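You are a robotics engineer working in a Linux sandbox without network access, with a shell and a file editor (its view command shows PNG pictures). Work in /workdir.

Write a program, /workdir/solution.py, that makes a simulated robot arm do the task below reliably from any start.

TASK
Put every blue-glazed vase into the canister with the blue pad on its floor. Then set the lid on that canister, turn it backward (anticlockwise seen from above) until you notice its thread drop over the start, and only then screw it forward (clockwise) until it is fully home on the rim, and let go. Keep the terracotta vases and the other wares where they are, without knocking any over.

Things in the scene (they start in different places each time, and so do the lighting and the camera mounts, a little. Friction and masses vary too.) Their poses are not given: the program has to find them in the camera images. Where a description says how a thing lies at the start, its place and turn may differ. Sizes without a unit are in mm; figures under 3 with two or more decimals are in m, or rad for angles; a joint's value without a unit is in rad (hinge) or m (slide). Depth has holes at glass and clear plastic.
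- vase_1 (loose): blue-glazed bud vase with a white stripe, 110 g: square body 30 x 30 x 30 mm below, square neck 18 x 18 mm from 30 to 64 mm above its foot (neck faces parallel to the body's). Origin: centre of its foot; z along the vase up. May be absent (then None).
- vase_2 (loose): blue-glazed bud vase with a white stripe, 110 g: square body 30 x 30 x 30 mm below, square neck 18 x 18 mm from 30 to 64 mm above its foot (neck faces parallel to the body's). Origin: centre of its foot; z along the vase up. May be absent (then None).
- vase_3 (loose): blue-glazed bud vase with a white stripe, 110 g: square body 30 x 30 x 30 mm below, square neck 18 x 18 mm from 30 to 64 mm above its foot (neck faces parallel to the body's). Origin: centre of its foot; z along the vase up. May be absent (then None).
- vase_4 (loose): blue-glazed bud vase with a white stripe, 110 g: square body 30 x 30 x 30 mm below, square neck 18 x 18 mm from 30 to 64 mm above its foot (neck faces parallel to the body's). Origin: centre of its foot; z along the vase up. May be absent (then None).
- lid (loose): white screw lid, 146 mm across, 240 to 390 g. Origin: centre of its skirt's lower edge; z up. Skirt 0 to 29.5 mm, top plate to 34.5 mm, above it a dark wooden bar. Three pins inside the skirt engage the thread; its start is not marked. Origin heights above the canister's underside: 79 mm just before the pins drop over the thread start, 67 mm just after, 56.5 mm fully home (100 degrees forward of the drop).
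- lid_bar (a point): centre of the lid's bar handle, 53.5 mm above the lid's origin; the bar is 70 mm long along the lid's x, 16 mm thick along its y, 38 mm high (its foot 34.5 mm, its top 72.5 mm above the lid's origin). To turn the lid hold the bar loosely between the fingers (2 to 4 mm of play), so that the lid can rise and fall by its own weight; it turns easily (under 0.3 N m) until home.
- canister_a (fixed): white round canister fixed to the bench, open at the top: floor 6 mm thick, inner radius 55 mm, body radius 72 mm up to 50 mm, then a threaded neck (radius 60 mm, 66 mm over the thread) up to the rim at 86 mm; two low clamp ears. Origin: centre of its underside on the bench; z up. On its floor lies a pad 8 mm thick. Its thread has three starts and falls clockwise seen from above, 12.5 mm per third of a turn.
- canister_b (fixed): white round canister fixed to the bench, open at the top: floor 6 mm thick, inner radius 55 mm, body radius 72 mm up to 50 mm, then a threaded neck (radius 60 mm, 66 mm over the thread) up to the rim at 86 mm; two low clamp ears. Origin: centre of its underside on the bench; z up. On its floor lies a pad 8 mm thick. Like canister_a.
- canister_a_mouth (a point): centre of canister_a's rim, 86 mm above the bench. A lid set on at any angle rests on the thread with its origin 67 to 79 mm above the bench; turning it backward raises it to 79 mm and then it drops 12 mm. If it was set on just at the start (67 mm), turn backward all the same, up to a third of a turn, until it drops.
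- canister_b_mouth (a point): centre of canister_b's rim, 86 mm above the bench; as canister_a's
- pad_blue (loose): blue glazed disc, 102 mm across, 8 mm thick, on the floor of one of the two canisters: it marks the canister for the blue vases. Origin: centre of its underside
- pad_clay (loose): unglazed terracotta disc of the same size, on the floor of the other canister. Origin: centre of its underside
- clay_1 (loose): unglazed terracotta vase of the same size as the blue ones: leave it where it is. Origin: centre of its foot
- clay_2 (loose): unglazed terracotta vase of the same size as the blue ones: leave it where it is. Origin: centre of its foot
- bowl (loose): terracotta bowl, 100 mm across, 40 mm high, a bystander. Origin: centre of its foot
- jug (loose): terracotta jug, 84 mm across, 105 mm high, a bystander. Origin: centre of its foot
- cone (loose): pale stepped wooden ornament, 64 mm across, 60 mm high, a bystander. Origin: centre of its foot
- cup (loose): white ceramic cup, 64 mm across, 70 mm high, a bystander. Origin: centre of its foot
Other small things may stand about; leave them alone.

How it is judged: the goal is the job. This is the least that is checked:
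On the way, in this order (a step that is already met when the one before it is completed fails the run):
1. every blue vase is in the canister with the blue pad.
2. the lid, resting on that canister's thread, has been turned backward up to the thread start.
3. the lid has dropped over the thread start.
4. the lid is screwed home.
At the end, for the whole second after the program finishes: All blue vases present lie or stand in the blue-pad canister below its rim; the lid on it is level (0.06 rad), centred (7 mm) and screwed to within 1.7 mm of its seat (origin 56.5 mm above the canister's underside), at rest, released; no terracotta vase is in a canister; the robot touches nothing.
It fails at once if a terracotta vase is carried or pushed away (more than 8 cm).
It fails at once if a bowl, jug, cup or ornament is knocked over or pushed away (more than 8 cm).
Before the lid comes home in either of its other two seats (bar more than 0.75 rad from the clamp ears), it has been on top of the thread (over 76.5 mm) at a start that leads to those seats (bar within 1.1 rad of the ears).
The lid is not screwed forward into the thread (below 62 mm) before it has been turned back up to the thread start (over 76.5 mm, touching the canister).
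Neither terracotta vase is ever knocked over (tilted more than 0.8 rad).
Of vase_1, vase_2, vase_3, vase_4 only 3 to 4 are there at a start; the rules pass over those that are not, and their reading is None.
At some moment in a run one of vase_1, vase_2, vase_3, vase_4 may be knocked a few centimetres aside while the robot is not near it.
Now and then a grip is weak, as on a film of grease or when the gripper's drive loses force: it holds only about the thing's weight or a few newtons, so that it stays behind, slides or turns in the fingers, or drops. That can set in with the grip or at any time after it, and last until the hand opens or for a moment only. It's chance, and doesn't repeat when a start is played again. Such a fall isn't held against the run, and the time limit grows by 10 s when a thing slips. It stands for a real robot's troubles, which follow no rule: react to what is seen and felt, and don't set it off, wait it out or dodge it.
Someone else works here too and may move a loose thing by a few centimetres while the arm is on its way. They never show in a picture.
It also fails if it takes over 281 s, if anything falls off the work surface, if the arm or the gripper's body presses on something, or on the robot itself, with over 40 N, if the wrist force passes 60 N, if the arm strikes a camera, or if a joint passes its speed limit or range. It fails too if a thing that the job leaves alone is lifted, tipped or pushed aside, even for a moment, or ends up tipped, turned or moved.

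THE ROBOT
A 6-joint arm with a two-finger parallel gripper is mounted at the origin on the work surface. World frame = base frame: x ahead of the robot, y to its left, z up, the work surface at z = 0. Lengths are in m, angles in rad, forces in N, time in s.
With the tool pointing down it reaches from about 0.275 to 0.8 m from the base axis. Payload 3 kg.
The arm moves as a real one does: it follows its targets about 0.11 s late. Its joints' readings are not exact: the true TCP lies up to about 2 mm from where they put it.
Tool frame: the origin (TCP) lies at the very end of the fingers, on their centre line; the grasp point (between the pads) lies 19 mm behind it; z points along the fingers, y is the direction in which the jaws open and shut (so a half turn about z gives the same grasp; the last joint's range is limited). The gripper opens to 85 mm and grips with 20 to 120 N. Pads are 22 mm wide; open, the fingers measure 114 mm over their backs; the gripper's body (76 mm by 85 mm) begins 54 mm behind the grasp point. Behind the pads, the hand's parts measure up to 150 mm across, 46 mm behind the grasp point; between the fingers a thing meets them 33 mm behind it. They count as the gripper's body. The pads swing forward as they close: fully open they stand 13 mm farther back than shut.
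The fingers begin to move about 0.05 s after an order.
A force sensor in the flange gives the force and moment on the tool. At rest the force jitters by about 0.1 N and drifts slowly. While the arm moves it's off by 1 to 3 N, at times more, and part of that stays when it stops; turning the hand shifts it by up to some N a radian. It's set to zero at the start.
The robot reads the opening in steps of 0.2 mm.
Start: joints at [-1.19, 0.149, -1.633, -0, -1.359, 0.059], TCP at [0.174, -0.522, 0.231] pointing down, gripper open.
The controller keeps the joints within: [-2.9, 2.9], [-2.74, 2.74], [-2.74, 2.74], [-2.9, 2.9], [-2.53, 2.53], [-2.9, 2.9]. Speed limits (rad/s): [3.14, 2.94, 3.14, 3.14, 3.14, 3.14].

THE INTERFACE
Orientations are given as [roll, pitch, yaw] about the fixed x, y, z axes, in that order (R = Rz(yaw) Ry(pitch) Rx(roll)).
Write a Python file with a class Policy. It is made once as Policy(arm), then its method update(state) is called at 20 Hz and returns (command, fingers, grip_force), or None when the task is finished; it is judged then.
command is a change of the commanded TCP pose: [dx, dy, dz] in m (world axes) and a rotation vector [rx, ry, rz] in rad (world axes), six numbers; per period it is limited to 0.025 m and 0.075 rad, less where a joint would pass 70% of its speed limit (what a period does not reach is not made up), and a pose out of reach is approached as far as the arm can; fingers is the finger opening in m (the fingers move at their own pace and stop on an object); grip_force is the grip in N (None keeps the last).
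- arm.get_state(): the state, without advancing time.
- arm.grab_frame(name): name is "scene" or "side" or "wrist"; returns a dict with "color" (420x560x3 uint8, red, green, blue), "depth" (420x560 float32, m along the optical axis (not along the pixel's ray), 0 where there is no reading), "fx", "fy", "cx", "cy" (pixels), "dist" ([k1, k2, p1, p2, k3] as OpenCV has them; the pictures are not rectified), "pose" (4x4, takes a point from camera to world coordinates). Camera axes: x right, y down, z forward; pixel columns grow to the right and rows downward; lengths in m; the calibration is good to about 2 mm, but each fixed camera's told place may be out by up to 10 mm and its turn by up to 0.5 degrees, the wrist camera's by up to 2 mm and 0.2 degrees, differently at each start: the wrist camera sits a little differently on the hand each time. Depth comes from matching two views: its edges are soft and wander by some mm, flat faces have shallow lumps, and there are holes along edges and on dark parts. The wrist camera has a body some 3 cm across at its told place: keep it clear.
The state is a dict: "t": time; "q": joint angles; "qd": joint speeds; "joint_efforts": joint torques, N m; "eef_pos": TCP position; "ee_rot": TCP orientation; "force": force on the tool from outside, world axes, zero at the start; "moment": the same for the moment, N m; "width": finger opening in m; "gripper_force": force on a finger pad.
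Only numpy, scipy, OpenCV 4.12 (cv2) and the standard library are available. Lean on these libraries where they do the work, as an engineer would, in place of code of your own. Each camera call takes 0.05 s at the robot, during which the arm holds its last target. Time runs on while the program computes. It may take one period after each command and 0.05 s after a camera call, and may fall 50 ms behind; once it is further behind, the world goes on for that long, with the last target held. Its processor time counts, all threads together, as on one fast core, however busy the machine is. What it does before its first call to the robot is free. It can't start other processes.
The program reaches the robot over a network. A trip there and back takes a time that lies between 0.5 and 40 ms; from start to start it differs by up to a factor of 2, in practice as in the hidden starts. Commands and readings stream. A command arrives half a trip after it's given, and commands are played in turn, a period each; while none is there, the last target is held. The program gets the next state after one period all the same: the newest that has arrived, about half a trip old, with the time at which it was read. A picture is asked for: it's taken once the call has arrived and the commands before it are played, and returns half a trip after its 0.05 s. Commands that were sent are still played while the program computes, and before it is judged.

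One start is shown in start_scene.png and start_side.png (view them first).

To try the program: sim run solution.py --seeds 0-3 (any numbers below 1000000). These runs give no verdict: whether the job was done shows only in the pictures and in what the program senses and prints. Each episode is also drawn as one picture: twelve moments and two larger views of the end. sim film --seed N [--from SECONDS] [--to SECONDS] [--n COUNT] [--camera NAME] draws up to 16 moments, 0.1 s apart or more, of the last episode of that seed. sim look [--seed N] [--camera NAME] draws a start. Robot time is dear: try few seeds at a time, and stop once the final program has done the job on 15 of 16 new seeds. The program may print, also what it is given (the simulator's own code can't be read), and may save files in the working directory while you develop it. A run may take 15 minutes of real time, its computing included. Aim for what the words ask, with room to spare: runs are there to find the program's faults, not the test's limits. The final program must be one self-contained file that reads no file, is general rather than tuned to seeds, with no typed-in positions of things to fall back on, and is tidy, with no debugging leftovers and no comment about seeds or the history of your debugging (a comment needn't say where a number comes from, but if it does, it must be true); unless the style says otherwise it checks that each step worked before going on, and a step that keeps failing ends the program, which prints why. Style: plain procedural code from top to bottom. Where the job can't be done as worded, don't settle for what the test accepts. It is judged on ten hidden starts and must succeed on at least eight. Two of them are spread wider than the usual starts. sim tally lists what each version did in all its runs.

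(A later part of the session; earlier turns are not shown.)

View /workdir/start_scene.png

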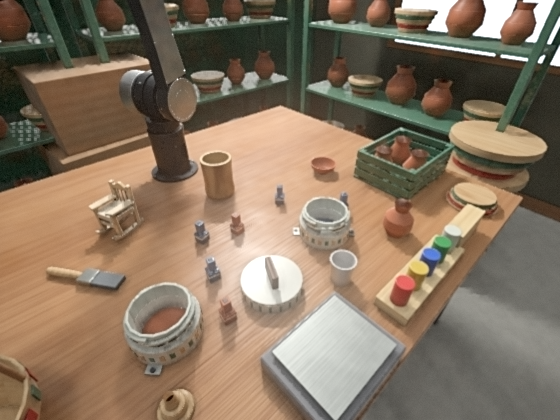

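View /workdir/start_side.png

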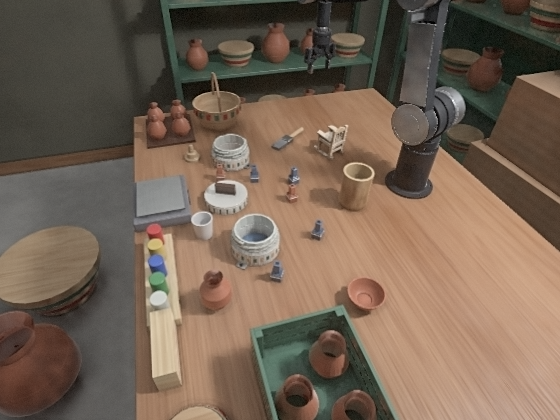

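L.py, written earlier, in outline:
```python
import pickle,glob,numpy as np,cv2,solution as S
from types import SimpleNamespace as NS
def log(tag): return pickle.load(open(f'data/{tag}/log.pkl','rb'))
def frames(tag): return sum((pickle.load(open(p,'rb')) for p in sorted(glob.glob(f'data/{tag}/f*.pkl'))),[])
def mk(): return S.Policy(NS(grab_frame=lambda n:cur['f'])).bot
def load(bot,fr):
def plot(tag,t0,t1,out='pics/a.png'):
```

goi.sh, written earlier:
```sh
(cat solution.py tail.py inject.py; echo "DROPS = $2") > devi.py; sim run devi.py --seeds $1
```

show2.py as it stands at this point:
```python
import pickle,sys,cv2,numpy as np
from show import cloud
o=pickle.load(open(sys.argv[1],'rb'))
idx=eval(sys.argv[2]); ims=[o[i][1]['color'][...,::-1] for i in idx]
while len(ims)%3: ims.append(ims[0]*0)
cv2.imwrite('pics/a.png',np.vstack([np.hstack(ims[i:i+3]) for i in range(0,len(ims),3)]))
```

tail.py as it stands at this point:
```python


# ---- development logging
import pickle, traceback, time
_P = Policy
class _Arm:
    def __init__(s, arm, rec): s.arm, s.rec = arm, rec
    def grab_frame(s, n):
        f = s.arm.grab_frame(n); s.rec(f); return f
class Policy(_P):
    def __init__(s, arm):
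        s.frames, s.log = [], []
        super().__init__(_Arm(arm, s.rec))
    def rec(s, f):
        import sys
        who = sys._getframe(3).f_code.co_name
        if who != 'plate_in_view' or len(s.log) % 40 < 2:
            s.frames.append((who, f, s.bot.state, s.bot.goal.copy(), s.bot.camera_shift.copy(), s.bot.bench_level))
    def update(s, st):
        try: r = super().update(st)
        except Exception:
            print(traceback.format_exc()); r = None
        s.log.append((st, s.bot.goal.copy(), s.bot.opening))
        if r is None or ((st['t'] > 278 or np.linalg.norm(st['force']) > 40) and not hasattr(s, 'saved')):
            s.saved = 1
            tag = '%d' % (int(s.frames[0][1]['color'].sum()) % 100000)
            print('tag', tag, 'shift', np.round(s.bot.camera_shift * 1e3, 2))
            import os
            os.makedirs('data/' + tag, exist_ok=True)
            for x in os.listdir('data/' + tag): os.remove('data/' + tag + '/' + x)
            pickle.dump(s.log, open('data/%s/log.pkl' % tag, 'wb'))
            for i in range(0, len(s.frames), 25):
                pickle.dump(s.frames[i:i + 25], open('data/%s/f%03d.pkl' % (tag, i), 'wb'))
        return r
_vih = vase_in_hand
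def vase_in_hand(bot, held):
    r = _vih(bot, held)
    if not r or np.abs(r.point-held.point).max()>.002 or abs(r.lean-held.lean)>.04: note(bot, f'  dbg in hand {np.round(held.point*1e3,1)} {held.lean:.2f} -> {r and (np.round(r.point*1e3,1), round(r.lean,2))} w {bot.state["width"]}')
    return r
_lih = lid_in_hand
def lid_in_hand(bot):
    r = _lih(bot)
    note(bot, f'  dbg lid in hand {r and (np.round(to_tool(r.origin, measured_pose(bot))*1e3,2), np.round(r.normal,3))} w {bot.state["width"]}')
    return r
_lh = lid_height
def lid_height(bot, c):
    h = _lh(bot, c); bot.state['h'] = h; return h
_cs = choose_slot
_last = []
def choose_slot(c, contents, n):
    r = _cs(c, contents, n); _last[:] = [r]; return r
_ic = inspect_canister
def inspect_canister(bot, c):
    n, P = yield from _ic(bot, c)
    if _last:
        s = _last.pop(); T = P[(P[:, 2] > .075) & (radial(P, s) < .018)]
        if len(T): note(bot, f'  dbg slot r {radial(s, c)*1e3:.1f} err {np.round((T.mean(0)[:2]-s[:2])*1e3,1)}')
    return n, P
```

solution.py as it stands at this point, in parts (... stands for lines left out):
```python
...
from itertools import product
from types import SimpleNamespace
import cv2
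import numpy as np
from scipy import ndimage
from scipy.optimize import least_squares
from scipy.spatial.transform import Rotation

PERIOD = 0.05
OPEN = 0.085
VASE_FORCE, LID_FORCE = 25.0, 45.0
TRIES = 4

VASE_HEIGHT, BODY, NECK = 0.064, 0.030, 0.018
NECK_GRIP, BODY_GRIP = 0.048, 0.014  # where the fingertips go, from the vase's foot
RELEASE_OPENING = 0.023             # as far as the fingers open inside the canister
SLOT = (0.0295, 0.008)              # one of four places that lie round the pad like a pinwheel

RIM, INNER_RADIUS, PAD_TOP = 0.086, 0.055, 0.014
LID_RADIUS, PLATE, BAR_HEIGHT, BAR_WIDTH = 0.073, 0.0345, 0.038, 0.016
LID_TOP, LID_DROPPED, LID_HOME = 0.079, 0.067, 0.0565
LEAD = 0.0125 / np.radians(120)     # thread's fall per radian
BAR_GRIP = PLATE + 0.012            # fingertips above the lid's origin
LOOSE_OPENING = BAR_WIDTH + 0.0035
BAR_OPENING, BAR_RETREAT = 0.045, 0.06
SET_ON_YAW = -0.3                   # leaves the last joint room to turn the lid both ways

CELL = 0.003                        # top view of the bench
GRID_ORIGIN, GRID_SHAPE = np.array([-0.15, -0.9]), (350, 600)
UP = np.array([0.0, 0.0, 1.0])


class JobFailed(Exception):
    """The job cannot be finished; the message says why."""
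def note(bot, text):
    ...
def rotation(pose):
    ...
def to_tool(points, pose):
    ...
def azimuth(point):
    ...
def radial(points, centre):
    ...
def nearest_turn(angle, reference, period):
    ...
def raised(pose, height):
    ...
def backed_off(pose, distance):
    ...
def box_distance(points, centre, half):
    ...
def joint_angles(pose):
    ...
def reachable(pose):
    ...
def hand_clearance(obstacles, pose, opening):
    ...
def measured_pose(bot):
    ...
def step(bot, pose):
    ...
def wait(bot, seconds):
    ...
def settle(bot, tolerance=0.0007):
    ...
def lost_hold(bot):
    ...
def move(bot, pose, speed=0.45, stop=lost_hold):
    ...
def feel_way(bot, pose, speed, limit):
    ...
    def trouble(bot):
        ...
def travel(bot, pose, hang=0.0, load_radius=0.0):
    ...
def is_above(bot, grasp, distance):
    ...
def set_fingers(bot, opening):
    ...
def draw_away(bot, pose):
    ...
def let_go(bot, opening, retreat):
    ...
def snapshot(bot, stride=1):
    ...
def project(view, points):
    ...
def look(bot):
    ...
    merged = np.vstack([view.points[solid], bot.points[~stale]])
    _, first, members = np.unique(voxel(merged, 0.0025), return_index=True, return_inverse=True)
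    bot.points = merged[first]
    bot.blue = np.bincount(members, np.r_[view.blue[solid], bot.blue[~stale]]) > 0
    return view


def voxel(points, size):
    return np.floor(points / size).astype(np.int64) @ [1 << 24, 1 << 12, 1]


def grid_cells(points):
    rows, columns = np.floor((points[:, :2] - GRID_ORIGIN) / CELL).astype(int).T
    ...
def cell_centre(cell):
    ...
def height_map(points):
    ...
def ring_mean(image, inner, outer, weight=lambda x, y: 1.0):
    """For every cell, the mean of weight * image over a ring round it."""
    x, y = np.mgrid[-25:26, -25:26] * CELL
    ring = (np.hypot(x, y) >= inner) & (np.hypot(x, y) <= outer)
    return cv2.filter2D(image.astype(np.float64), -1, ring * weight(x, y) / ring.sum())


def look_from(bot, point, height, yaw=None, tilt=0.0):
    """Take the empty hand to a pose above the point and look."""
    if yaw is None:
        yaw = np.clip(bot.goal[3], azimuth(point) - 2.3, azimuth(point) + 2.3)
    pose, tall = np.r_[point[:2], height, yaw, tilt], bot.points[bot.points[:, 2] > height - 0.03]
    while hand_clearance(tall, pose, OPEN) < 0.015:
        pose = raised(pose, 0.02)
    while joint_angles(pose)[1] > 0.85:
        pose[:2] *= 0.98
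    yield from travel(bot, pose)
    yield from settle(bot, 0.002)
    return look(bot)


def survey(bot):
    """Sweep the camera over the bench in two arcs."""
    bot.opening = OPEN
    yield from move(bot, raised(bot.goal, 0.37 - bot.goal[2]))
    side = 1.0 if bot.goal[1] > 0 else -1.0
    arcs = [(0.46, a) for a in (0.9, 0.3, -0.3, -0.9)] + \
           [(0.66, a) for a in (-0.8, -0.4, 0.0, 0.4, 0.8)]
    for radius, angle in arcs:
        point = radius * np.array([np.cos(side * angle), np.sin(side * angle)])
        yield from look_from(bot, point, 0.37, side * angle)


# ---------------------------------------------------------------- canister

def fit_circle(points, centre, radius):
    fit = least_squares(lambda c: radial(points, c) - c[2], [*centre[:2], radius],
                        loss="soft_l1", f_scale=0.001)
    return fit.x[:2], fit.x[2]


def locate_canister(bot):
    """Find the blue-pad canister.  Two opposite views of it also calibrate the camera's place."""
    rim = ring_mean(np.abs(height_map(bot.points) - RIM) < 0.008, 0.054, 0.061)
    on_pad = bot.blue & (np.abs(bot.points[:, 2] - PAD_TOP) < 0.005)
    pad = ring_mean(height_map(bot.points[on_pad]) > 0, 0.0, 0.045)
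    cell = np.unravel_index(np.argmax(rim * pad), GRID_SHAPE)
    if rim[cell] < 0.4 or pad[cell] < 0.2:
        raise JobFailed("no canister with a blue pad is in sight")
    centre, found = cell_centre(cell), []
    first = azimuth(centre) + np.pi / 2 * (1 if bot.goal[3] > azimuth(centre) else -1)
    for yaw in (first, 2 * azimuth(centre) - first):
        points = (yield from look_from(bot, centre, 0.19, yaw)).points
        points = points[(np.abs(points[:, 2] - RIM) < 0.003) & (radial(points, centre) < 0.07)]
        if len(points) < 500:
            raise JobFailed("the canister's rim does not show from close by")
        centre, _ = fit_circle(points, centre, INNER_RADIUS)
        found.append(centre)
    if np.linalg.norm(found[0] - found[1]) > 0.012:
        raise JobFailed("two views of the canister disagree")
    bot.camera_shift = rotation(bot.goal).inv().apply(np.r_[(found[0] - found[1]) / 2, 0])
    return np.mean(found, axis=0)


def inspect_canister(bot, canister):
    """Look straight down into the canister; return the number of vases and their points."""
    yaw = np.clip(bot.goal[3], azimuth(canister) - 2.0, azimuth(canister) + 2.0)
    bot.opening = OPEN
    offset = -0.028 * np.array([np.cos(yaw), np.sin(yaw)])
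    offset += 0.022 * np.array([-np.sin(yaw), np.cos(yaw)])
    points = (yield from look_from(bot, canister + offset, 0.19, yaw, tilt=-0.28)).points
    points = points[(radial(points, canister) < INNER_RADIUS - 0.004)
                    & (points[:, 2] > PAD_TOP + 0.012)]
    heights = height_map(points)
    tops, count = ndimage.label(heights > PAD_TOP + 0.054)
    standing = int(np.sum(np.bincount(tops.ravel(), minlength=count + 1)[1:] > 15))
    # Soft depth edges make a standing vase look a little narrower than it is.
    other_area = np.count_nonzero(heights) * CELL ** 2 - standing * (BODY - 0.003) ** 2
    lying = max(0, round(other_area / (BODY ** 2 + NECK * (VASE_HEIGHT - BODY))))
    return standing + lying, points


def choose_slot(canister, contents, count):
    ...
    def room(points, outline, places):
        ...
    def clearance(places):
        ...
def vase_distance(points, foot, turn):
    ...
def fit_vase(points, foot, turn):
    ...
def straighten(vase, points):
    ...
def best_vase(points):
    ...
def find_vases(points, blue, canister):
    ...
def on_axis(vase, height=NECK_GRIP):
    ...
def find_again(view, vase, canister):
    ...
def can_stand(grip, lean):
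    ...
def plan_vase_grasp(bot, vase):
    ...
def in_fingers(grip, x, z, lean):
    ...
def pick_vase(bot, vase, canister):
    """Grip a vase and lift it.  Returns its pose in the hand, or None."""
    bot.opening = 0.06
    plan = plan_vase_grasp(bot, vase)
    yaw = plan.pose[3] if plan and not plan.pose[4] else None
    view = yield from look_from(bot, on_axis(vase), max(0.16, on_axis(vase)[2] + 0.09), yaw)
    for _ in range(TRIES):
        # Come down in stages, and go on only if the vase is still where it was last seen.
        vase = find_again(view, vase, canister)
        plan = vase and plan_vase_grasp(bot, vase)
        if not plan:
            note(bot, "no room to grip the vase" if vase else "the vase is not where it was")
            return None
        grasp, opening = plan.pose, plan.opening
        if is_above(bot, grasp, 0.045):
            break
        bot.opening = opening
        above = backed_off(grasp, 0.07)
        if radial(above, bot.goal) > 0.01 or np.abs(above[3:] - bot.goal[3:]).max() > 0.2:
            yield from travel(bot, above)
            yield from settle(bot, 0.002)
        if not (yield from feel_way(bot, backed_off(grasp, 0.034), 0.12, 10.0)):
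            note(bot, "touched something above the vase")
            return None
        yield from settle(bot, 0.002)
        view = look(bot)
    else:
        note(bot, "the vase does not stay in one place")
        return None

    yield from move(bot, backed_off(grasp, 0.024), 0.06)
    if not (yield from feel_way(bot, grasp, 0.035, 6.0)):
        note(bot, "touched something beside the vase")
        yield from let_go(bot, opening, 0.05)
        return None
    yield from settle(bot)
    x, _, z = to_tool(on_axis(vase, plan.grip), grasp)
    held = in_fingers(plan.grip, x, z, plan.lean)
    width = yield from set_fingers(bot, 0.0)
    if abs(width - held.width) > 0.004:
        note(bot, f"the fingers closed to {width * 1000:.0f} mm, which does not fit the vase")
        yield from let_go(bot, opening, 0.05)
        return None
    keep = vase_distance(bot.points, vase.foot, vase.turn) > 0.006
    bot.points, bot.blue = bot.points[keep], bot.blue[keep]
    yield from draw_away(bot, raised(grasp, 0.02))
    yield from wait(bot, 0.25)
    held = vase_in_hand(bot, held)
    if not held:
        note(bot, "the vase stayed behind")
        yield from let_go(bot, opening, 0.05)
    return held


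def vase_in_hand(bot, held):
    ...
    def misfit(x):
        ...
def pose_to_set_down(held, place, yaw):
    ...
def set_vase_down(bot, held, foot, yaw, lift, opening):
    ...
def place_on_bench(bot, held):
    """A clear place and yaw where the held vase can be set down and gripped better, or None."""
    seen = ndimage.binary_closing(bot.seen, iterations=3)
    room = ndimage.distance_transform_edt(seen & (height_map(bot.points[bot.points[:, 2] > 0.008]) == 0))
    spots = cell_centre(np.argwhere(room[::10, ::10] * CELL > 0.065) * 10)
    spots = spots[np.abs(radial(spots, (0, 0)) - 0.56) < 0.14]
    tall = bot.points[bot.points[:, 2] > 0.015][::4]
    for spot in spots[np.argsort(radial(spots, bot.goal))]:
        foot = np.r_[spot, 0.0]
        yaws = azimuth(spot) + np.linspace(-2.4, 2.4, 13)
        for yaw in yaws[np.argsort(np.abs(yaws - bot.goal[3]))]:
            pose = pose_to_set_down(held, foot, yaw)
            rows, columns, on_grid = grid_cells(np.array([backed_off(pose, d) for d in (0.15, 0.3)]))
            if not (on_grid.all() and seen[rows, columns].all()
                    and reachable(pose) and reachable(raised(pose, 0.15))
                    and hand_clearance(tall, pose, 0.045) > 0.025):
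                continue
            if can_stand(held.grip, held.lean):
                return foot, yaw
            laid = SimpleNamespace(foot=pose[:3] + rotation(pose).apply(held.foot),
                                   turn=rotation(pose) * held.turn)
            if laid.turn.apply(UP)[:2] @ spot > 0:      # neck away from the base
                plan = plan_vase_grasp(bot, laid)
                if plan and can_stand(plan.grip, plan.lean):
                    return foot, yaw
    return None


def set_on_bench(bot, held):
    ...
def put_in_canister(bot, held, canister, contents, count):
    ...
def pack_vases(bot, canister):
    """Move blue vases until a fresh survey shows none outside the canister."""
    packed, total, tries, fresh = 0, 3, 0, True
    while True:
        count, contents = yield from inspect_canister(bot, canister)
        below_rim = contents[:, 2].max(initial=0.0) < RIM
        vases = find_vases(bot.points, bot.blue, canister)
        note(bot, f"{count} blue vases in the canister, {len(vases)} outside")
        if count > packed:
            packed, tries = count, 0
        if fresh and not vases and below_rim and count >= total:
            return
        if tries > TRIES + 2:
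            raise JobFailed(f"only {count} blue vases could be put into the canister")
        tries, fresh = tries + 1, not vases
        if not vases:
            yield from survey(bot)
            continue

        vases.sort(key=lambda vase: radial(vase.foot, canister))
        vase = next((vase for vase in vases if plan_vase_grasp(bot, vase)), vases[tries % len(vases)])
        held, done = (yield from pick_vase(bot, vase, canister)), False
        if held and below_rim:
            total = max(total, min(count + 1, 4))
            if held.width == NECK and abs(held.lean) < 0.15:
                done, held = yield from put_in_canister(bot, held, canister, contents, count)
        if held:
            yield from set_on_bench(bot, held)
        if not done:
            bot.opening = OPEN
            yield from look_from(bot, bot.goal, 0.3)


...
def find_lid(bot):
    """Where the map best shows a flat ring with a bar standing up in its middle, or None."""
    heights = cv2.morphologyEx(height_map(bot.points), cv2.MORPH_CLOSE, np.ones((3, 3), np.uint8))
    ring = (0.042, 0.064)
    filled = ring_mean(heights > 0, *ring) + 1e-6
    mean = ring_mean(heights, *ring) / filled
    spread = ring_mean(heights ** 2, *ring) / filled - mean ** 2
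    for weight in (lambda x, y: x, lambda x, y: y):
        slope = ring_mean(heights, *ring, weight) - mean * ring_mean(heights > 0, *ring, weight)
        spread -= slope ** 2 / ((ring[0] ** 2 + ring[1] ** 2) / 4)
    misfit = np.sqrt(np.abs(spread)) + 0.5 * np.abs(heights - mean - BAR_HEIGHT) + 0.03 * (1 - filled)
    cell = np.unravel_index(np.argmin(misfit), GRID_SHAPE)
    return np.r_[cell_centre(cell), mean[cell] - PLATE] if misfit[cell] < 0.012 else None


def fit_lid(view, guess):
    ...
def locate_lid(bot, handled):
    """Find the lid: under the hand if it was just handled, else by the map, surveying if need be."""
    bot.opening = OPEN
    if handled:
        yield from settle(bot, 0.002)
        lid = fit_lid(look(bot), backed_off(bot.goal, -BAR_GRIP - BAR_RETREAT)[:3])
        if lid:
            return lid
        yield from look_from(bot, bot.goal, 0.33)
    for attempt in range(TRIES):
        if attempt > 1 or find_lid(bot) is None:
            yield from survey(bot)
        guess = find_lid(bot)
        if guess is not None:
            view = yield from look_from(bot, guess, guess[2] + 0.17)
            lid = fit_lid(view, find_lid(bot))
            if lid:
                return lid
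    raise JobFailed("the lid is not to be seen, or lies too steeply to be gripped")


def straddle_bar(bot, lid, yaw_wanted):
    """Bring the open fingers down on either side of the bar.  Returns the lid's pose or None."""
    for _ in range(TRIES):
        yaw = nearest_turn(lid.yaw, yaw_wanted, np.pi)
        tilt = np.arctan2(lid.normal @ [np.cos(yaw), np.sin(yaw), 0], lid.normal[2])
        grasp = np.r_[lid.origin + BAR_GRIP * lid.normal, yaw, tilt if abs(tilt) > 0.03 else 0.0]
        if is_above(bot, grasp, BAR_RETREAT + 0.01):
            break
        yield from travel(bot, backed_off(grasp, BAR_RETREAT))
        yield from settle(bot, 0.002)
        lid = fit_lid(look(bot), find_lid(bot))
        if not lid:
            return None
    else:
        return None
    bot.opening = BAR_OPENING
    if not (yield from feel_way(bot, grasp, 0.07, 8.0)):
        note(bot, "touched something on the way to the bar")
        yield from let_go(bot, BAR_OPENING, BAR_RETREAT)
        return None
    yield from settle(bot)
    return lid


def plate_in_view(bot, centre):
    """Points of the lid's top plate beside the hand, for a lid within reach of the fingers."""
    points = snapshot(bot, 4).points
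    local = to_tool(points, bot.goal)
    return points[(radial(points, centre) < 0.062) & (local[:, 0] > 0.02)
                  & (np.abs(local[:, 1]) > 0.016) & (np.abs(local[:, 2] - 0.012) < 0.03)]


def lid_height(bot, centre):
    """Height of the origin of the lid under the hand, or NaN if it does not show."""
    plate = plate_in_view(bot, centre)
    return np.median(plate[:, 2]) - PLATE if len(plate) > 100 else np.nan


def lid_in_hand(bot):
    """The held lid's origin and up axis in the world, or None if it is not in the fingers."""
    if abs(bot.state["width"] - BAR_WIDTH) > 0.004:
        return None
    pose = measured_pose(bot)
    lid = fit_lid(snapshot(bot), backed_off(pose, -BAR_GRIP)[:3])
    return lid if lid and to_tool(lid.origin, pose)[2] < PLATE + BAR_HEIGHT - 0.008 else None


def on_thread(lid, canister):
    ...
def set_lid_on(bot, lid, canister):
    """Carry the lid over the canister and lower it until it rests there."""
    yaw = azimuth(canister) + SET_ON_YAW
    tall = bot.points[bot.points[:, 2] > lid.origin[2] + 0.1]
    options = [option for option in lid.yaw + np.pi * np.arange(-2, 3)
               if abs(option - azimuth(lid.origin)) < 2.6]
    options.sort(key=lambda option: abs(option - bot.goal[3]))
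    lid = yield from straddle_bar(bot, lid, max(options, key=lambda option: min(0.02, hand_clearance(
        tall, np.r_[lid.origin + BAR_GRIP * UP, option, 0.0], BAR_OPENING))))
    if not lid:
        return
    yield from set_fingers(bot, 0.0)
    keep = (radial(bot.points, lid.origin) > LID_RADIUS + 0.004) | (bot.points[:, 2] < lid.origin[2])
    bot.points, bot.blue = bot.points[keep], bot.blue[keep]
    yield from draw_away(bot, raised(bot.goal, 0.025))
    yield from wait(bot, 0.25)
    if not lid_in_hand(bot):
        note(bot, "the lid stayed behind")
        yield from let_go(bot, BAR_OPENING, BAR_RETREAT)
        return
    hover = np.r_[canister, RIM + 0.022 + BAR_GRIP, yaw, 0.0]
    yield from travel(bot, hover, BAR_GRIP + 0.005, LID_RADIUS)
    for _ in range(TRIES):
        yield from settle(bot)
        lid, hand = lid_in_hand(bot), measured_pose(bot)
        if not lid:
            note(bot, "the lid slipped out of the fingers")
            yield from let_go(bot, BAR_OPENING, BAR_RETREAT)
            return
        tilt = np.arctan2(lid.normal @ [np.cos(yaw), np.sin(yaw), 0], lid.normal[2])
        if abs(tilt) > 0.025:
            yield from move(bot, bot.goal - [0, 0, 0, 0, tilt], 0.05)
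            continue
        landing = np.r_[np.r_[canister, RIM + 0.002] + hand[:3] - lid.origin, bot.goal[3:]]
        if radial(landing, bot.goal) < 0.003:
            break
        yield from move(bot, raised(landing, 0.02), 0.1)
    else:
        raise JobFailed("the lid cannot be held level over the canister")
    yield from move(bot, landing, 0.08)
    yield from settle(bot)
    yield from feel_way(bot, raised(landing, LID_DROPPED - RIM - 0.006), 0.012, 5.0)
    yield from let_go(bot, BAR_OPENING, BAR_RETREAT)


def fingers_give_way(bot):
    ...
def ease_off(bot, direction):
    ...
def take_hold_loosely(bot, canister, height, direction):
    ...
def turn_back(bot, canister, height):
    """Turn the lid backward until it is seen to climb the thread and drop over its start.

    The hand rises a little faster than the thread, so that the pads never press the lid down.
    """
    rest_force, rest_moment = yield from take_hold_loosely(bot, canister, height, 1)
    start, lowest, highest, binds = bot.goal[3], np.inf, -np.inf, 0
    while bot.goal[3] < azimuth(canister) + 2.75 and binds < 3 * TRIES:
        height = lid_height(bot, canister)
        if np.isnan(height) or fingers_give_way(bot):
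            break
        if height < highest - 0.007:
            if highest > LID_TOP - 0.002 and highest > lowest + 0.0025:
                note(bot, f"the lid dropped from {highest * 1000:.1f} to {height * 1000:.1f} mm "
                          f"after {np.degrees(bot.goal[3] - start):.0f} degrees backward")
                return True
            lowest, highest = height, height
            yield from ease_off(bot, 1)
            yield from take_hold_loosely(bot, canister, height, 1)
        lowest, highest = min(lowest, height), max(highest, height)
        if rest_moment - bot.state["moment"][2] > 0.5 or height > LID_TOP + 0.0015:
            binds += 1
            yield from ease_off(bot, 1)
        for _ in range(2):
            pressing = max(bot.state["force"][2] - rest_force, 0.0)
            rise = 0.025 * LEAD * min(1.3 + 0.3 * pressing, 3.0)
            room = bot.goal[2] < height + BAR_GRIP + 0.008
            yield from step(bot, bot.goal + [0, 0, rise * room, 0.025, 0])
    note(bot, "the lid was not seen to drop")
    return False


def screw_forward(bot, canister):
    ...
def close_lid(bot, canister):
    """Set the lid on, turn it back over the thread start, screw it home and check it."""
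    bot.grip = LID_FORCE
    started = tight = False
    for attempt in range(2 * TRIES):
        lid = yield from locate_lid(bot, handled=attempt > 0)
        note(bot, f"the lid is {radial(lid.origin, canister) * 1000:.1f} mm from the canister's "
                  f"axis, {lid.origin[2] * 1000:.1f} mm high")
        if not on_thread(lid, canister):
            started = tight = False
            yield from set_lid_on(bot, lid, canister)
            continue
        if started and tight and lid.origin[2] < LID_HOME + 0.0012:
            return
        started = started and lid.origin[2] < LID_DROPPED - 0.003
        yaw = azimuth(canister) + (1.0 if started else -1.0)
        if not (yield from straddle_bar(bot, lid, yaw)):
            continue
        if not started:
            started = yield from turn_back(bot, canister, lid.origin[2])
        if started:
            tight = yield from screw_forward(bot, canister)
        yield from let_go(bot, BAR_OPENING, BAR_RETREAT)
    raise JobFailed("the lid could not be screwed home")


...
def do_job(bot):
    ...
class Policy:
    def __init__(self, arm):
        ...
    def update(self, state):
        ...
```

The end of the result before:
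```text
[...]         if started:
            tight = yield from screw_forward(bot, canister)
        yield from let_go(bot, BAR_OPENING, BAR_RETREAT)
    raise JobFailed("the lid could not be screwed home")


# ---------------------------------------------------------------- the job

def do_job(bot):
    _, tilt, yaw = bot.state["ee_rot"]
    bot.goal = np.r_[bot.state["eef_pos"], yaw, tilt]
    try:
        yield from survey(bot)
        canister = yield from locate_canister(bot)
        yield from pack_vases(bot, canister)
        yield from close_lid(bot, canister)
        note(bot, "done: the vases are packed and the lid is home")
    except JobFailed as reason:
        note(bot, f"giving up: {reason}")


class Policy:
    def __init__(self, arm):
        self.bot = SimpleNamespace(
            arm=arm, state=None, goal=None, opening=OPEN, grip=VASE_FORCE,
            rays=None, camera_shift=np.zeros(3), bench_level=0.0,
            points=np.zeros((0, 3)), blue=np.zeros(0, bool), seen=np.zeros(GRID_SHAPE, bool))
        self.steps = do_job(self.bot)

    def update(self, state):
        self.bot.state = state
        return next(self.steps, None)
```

```bash
cd /workdir; python3 - <<'E'
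s=open('solution.py').read()
def rep(a,b):
    global s
    assert s.count(a)==1,a
    s=s.replace(a,b)
def between(a,b,new):
    global s
    i=s.index(a);j=s.index(b,i);s=s[:i]+new+s[j:]
rep('''yaw=None, tilt=0.0):
    """Take the empty hand to a pose above the point and look."""
''','''yaw=None, tilt=0.0, opening=OPEN):
    """Take the empty hand to a pose above the point and look."""
    if bot.goal[2] < RIM + 0.015:       # rise from between things before spreading the fingers
        yield from move(bot, raised(bot.goal, RIM + 0.025 - bot.goal[2]), 0.2, None)
    bot.opening = opening
''')
rep('''    bot.opening = OPEN
    yield from move(bot, raised(bot.goal, 0.37 - bot.goal[2]))
    side = 1.0 if bot.goal[1] > 0 else -1.0
    arcs = [(0.46, a) for a in (0.9, 0.3, -0.3, -0.9)] + \\
           [(0.66, a) for a in (-0.8, -0.4, 0.0, 0.4, 0.8)]
''','''    side = 1.0 if bot.goal[1] > 0 else -1.0
    arcs = [(0.46, angle) for angle in (0.9, 0.3, -0.3, -0.9)]
    arcs += [(0.66, angle) for angle in (-0.8, -0.4, 0.0, 0.4, 0.8)]
''')
rep("look_from(bot, point, 0.37, side * angle)","look_from(bot, point, SURVEY_HEIGHT, side * angle)")
rep("    try:\n        yield from survey(bot)","    try:\n        yield from move(bot, raised(bot.goal, SURVEY_HEIGHT - bot.goal[2]))\n        yield from survey(bot)")
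rep("CELL = 0.003 ","SURVEY_HEIGHT = 0.37\nCELL = 0.003 ")
rep('''    bot.opening = OPEN
    offset = -0.028 * np.array([np.cos(yaw), np.sin(yaw)])
    offset += 0.022 * np.array([-np.sin(yaw), np.cos(yaw)])
''','''    # This tilt and offset put the camera's axis on the canister's.
    offset = Rotation.from_euler("z", yaw).apply([-0.028, 0.022, 0.0])[:2]
''')
rep("    bot.opening = 0.06\n    plan =","    plan =")
rep("view = yield from look_from(bot, on_axis(vase), max(0.16, on_axis(vase)[2] + 0.09), yaw)","neck = on_axis(vase)\n    view = yield from look_from(bot, neck, max(0.16, neck[2] + 0.09), yaw, opening=0.06)")
rep("        if not done:\n            bot.opening = OPEN\n","        if not done:\n")
rep("tries > TRIES + 2","tries > 2 * TRIES")
between("def fit_circle","def locate_canister","")
rep("        centre, _ = fit_circle(points, centre, INNER_RADIUS)\n",'''        centre = least_squares(lambda c: radial(points, c) - c[2], [*centre, INNER_RADIUS],
                               loss="soft_l1", f_scale=0.001).x[:2]
''')
between("def plate_in_view","def lid_in_hand",'''def lid_height(bot, centre):
    """Height of the origin of the lid between the fingers, by its top plate; NaN if unseen."""
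    points = snapshot(bot, 4).points
    local = to_tool(points, bot.goal)
    plate = points[(radial(points, centre) < 0.062) & (local[:, 0] > 0.02)
                   & (np.abs(local[:, 1]) > 0.016) & (np.abs(local[:, 2] - 0.012) < 0.03)]
    return np.median(plate[:, 2]) - PLATE if len(plate) > 100 else np.nan


''')
rep('''        spots = (places[..., 0] + 1j * places[..., 1])[..., None] \\
            + np.exp(1j * places[..., 2])[..., None] * outline
        return ndimage.map_coordinates(field, np.array([spots.real, spots.imag]) / pitch + size // 2,
                                       order=1).min(axis=-1)
''','''        x, y, yaw = np.moveaxis(places, -1, 0)[..., None]
        spots = (x + 1j * y + np.exp(1j * yaw) * outline) / pitch
        cells = np.array([spots.real, spots.imag]) + size // 2
        return ndimage.map_coordinates(field, cells, order=1).min(axis=-1)
''')
rep('''    room = ndimage.distance_transform_edt(seen & (height_map(bot.points[bot.points[:, 2] > 0.008]) == 0))
''','''    room = ndimage.distance_transform_edt(seen & (height_map(bot.points) < 0.008))
''')
rep('''            rows, columns, on_grid = grid_cells(np.array([backed_off(pose, d) for d in (0.15, 0.3)]))
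''','''            wrist = np.array([backed_off(pose, 0.15), backed_off(pose, 0.3)])
            rows, columns, on_grid = grid_cells(wrist)
''')
rep('''        vase = next((vase for vase in vases if plan_vase_grasp(bot, vase)), vases[tries % len(vases)])
''','''        within_grasp = (vase for vase in vases if plan_vase_grasp(bot, vase))
        vase = next(within_grasp, vases[tries % len(vases)])
''')
rep('''    misfit = np.sqrt(np.abs(spread)) + 0.5 * np.abs(heights - mean - BAR_HEIGHT) + 0.03 * (1 - filled)
''','''    misfit = (np.sqrt(np.abs(spread)) + 0.5 * np.abs(heights - mean - BAR_HEIGHT)
              + 0.03 * (1 - filled))
''')
rep("Find the lid: under the hand if it was just handled, else by the map, surveying if need be.","Find the lid: under the hand if just handled, else by the map, surveying if need be.")
between("    tall = bot.points[bot.points[:, 2] > lid.origin[2] + 0.1]","    if not lid:\n        return\n",'''    tall = bot.points[bot.points[:, 2] > lid.origin[2] + 0.1]
    grasps = [np.r_[lid.origin + BAR_GRIP * UP, option, 0.0]
              for option in lid.yaw + np.pi * np.arange(-2, 3)
              if abs(option - azimuth(lid.origin)) < 2.6]
    grasps.sort(key=lambda grasp: abs(grasp[3] - bot.goal[3]))
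    grasp = max(grasps, key=lambda grasp: min(hand_clearance(tall, grasp, BAR_OPENING), 0.02))
    lid = yield from straddle_bar(bot, lid, grasp[3])
''')
rep('''    keep = (radial(bot.points, lid.origin) > LID_RADIUS + 0.004) | (bot.points[:, 2] < lid.origin[2])
    bot.points, bot.blue = bot.points[keep], bot.blue[keep]
''','''    forget(bot, (radial(bot.points, lid.origin) < LID_RADIUS + 0.004)
           & (bot.points[:, 2] > lid.origin[2]))
''')
rep('''    keep = vase_distance(bot.points, vase.foot, vase.turn) > 0.006
    bot.points, bot.blue = bot.points[keep], bot.blue[keep]
''','''    forget(bot, vase_distance(bot.points, vase.foot, vase.turn) < 0.006)
''')
rep("def voxel(",'''def forget(bot, gone):
    bot.points, bot.blue = bot.points[~gone], bot.blue[~gone]


def voxel(''')
rep('''            if highest > LID_TOP - 0.002 and''','''            # A drop that came without a clear climb before it is passed over for the next one.
            if highest > LID_TOP - 0.002 and''')
rep('''    started = tight = False
    for attempt''','''    started = tight = False     # has dropped over the thread start; has been felt to lock
    for attempt''')
rep('''    packed, total, tries, fresh = 0, 3, 0, True
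''','''    packed, total, tries = 0, 3, 0
    fresh = True                # nothing has been handled since the last survey
''')
rep("NECK_GRIP, BODY_GRIP = 0.048, 0.014  # where the fingertips go, from the vase's foot","NECK_GRIP = 0.048                   # where the fingertips go, from the vase's foot\nBODY_GRIP = 0.014")
open('solution.py','w').write(s)
E
sed -i "s/'plate_in_view'/'lid_height'/" tail.py; awk 'length>100{print NR": "length}' solution.py; python3 -m pyflakes solution.py 2>/dev/null
python3 -c "
from L import *
ims=[]
for tag in ('90626','72425','5328','72718'):
  F=[f for f in frames(tag) if f[0]=='look' and abs(f[3][2]-.37)<1e-6];H=[]
  for G in (F[:9],F[9:18]):
    bot=mk()
    for f in G: load(bot,f);bot.camera_shift=F[-1][4];S.look(bot)
    H.append(S.height_map(bot.points)[110:330,130:470][::-1,::-1])
  im=np.dstack([H[0],H[1],H[1]])*2500;ims.append(cv2.resize(im.clip(0,255).astype(np.uint8),None,fx=2.4,fy=2.4,interpolation=0))
cv2.imwrite('pics/a.png',np.vstack([np.hstack(ims[:2]),np.hstack(ims[2:])]))
"; sh goi.sh 6 '{1:4.4,3:2.4}';  sh goi.sh 10 '{2:2.7,4:4.9}'
```

View /workdir/pics/a.png

```text
seed 6: ran (131.65 s, 3.27 s of it while the program computed)
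  peaks (forces smoothed over 0.04 s; joint_speed as a share of its limit): {'wrist_N': 8.89, 'joint_speed': 0.52}; upsets: ['vase_1 knocked at 25.5 s']
  printed:
    [ 18.3 s] 0 blue vases in the canister, 3 outside
    INJECT drop 1 28.0 [0.501 0.038 0.152]
    [ 28.8 s] the vase slipped out of the fingers
    [ 32.1 s] 1 blue vases in the canister, 2 outside
    [ 48.3 s]   dbg slot r 33.0 err [-0.2  0.5]
    [ 48.3 s] 2 blue vases in the canister, 1 outside
    INJECT drop 3 55.9 [0.469 0.201 0.166]
    [ 56.4 s]   dbg in hand [-0.7  0.   0.3] 0.01 -> None w 0.005208
    [ 56.4 s] the vase slipped out of the fingers
    [ 59.0 s] 2 blue vases in the canister, 1 outside
    [ 75.7 s]   dbg slot r 34.0 err [ 0.6 -0.1]
    [ 75.7 s] 3 blue vases in the canister, 0 outside
    [ 89.5 s] 3 blue vases in the canister, 0 outside
    [ 91.3 s] the lid is 309.8 mm from the canister's axis, 0.1 mm high
    [ 97.6 s]   dbg lid in hand (array([-0.45, -0.13, 47.11]), array([ 0.002, -0.001,  1.   ])) w 0.015066
    [101.7 s]   dbg lid in hand (array([-0.8 , -0.21, 47.05]), array([-0.001, -0.002,  1.   ])) w 0.015066
    [106.9 s] the lid is 0.5 mm from the canister's axis, 72.4 mm high
    [114.6 s] the lid dropped from 79.4 to 67.6 mm after 83 degrees backward
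    [128.0 s] the lid stops at 56.6 mm under 0.89 N m
    [130.2 s] the lid is 0.5 mm from the canister's axis, 56.6 mm high
    [130.2 s] done: the vases are packed and the lid is home
    tag 18252 shift [-0.19 -0.72 -0.  ]
seed 6 drawn, picture: /workdir/pics/film_23_6.png
1 run
seed 10: ran (210.17 s, 7.5 s of it while the program computed)
  peaks (forces smoothed over 0.04 s; joint_speed as a share of its limit): {'wrist_N': 8.74, 'joint_speed': 0.51}; upsets: ['vase_2 knocked at 16.8 s']
  printed:
    [ 18.0 s] 0 blue vases in the canister, 4 outside
    [ 34.7 s]   dbg slot r 30.6 err [ 0.1 -0.6]
    [ 34.7 s] 1 blue vases in the canister, 3 outside
    INJECT drop 2 42.6 [ 0.419 -0.134  0.166]
    [ 43.1 s]   dbg in hand [0.  0.  0.4] 0.00 -> None w 0.005208
    [ 43.1 s] the vase slipped out of the fingers
    [ 45.7 s] 1 blue vases in the canister, 2 outside
    [ 63.8 s]   dbg slot r 30.6 err [ 0.3 -0.2]
    [ 63.8 s] 2 blue vases in the canister, 1 outside
    [ 72.5 s]   dbg in hand [0. 0. 0.] 0.00 -> None w 0.0
    [ 72.5 s] the vase stayed behind
    [ 78.8 s] 2 blue vases in the canister, 3 outside
    [ 86.5 s] setting the vase on the bench to grip it afresh
    [ 97.2 s] 2 blue vases in the canister, 3 outside
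    [106.1 s] setting the vase on the bench to grip it afresh
    [117.9 s] 2 blue vases in the canister, 3 outside
    [135.4 s]   dbg slot r 30.6 err [-0.7 -0.6]
    [135.4 s] 3 blue vases in the canister, 2 outside
    [155.1 s]   dbg slot r 30.6 err [-0.5 -0.7]
    [155.1 s] 4 blue vases in the canister, 1 outside
    [157.7 s] no room to grip the vase
    [161.1 s] 4 blue vases in the canister, 1 outside
    [163.6 s] no room to grip the vase
    [167.0 s] 4 blue vases in the canister, 1 outside
    [169.5 s] no room to grip the vase
    [172.9 s] 4 blue vases in the canister, 1 outside
    [175.4 s] no room to grip the vase
    [178.8 s] 4 blue vases in the canister, 1 outside
    [181.3 s] no room to grip the vase
    [184.7 s] 4 blue vases in the canister, 1 outside
    [187.3 s] no room to grip the vase
    [190.7 s] 4 blue vases in the canister, 1 outside
    [193.2 s] no room to grip the vase
    [196.7 s] 4 blue vases in the canister, 1 outside
    [199.2 s] no room to grip the vase
    [202.6 s] 4 blue vases in the canister, 1 outside
    [205.1 s] no room to grip the vase
    [208.5 s] 4 blue vases in the canister, 1 outside
    [208.5 s] giving up: only 4 blue vases could be put into the canister
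    tag 35200 shift [0.53 1.15 0.  ]
seed 10 drawn, picture: /workdir/pics/film_24_10.png
1 run
```

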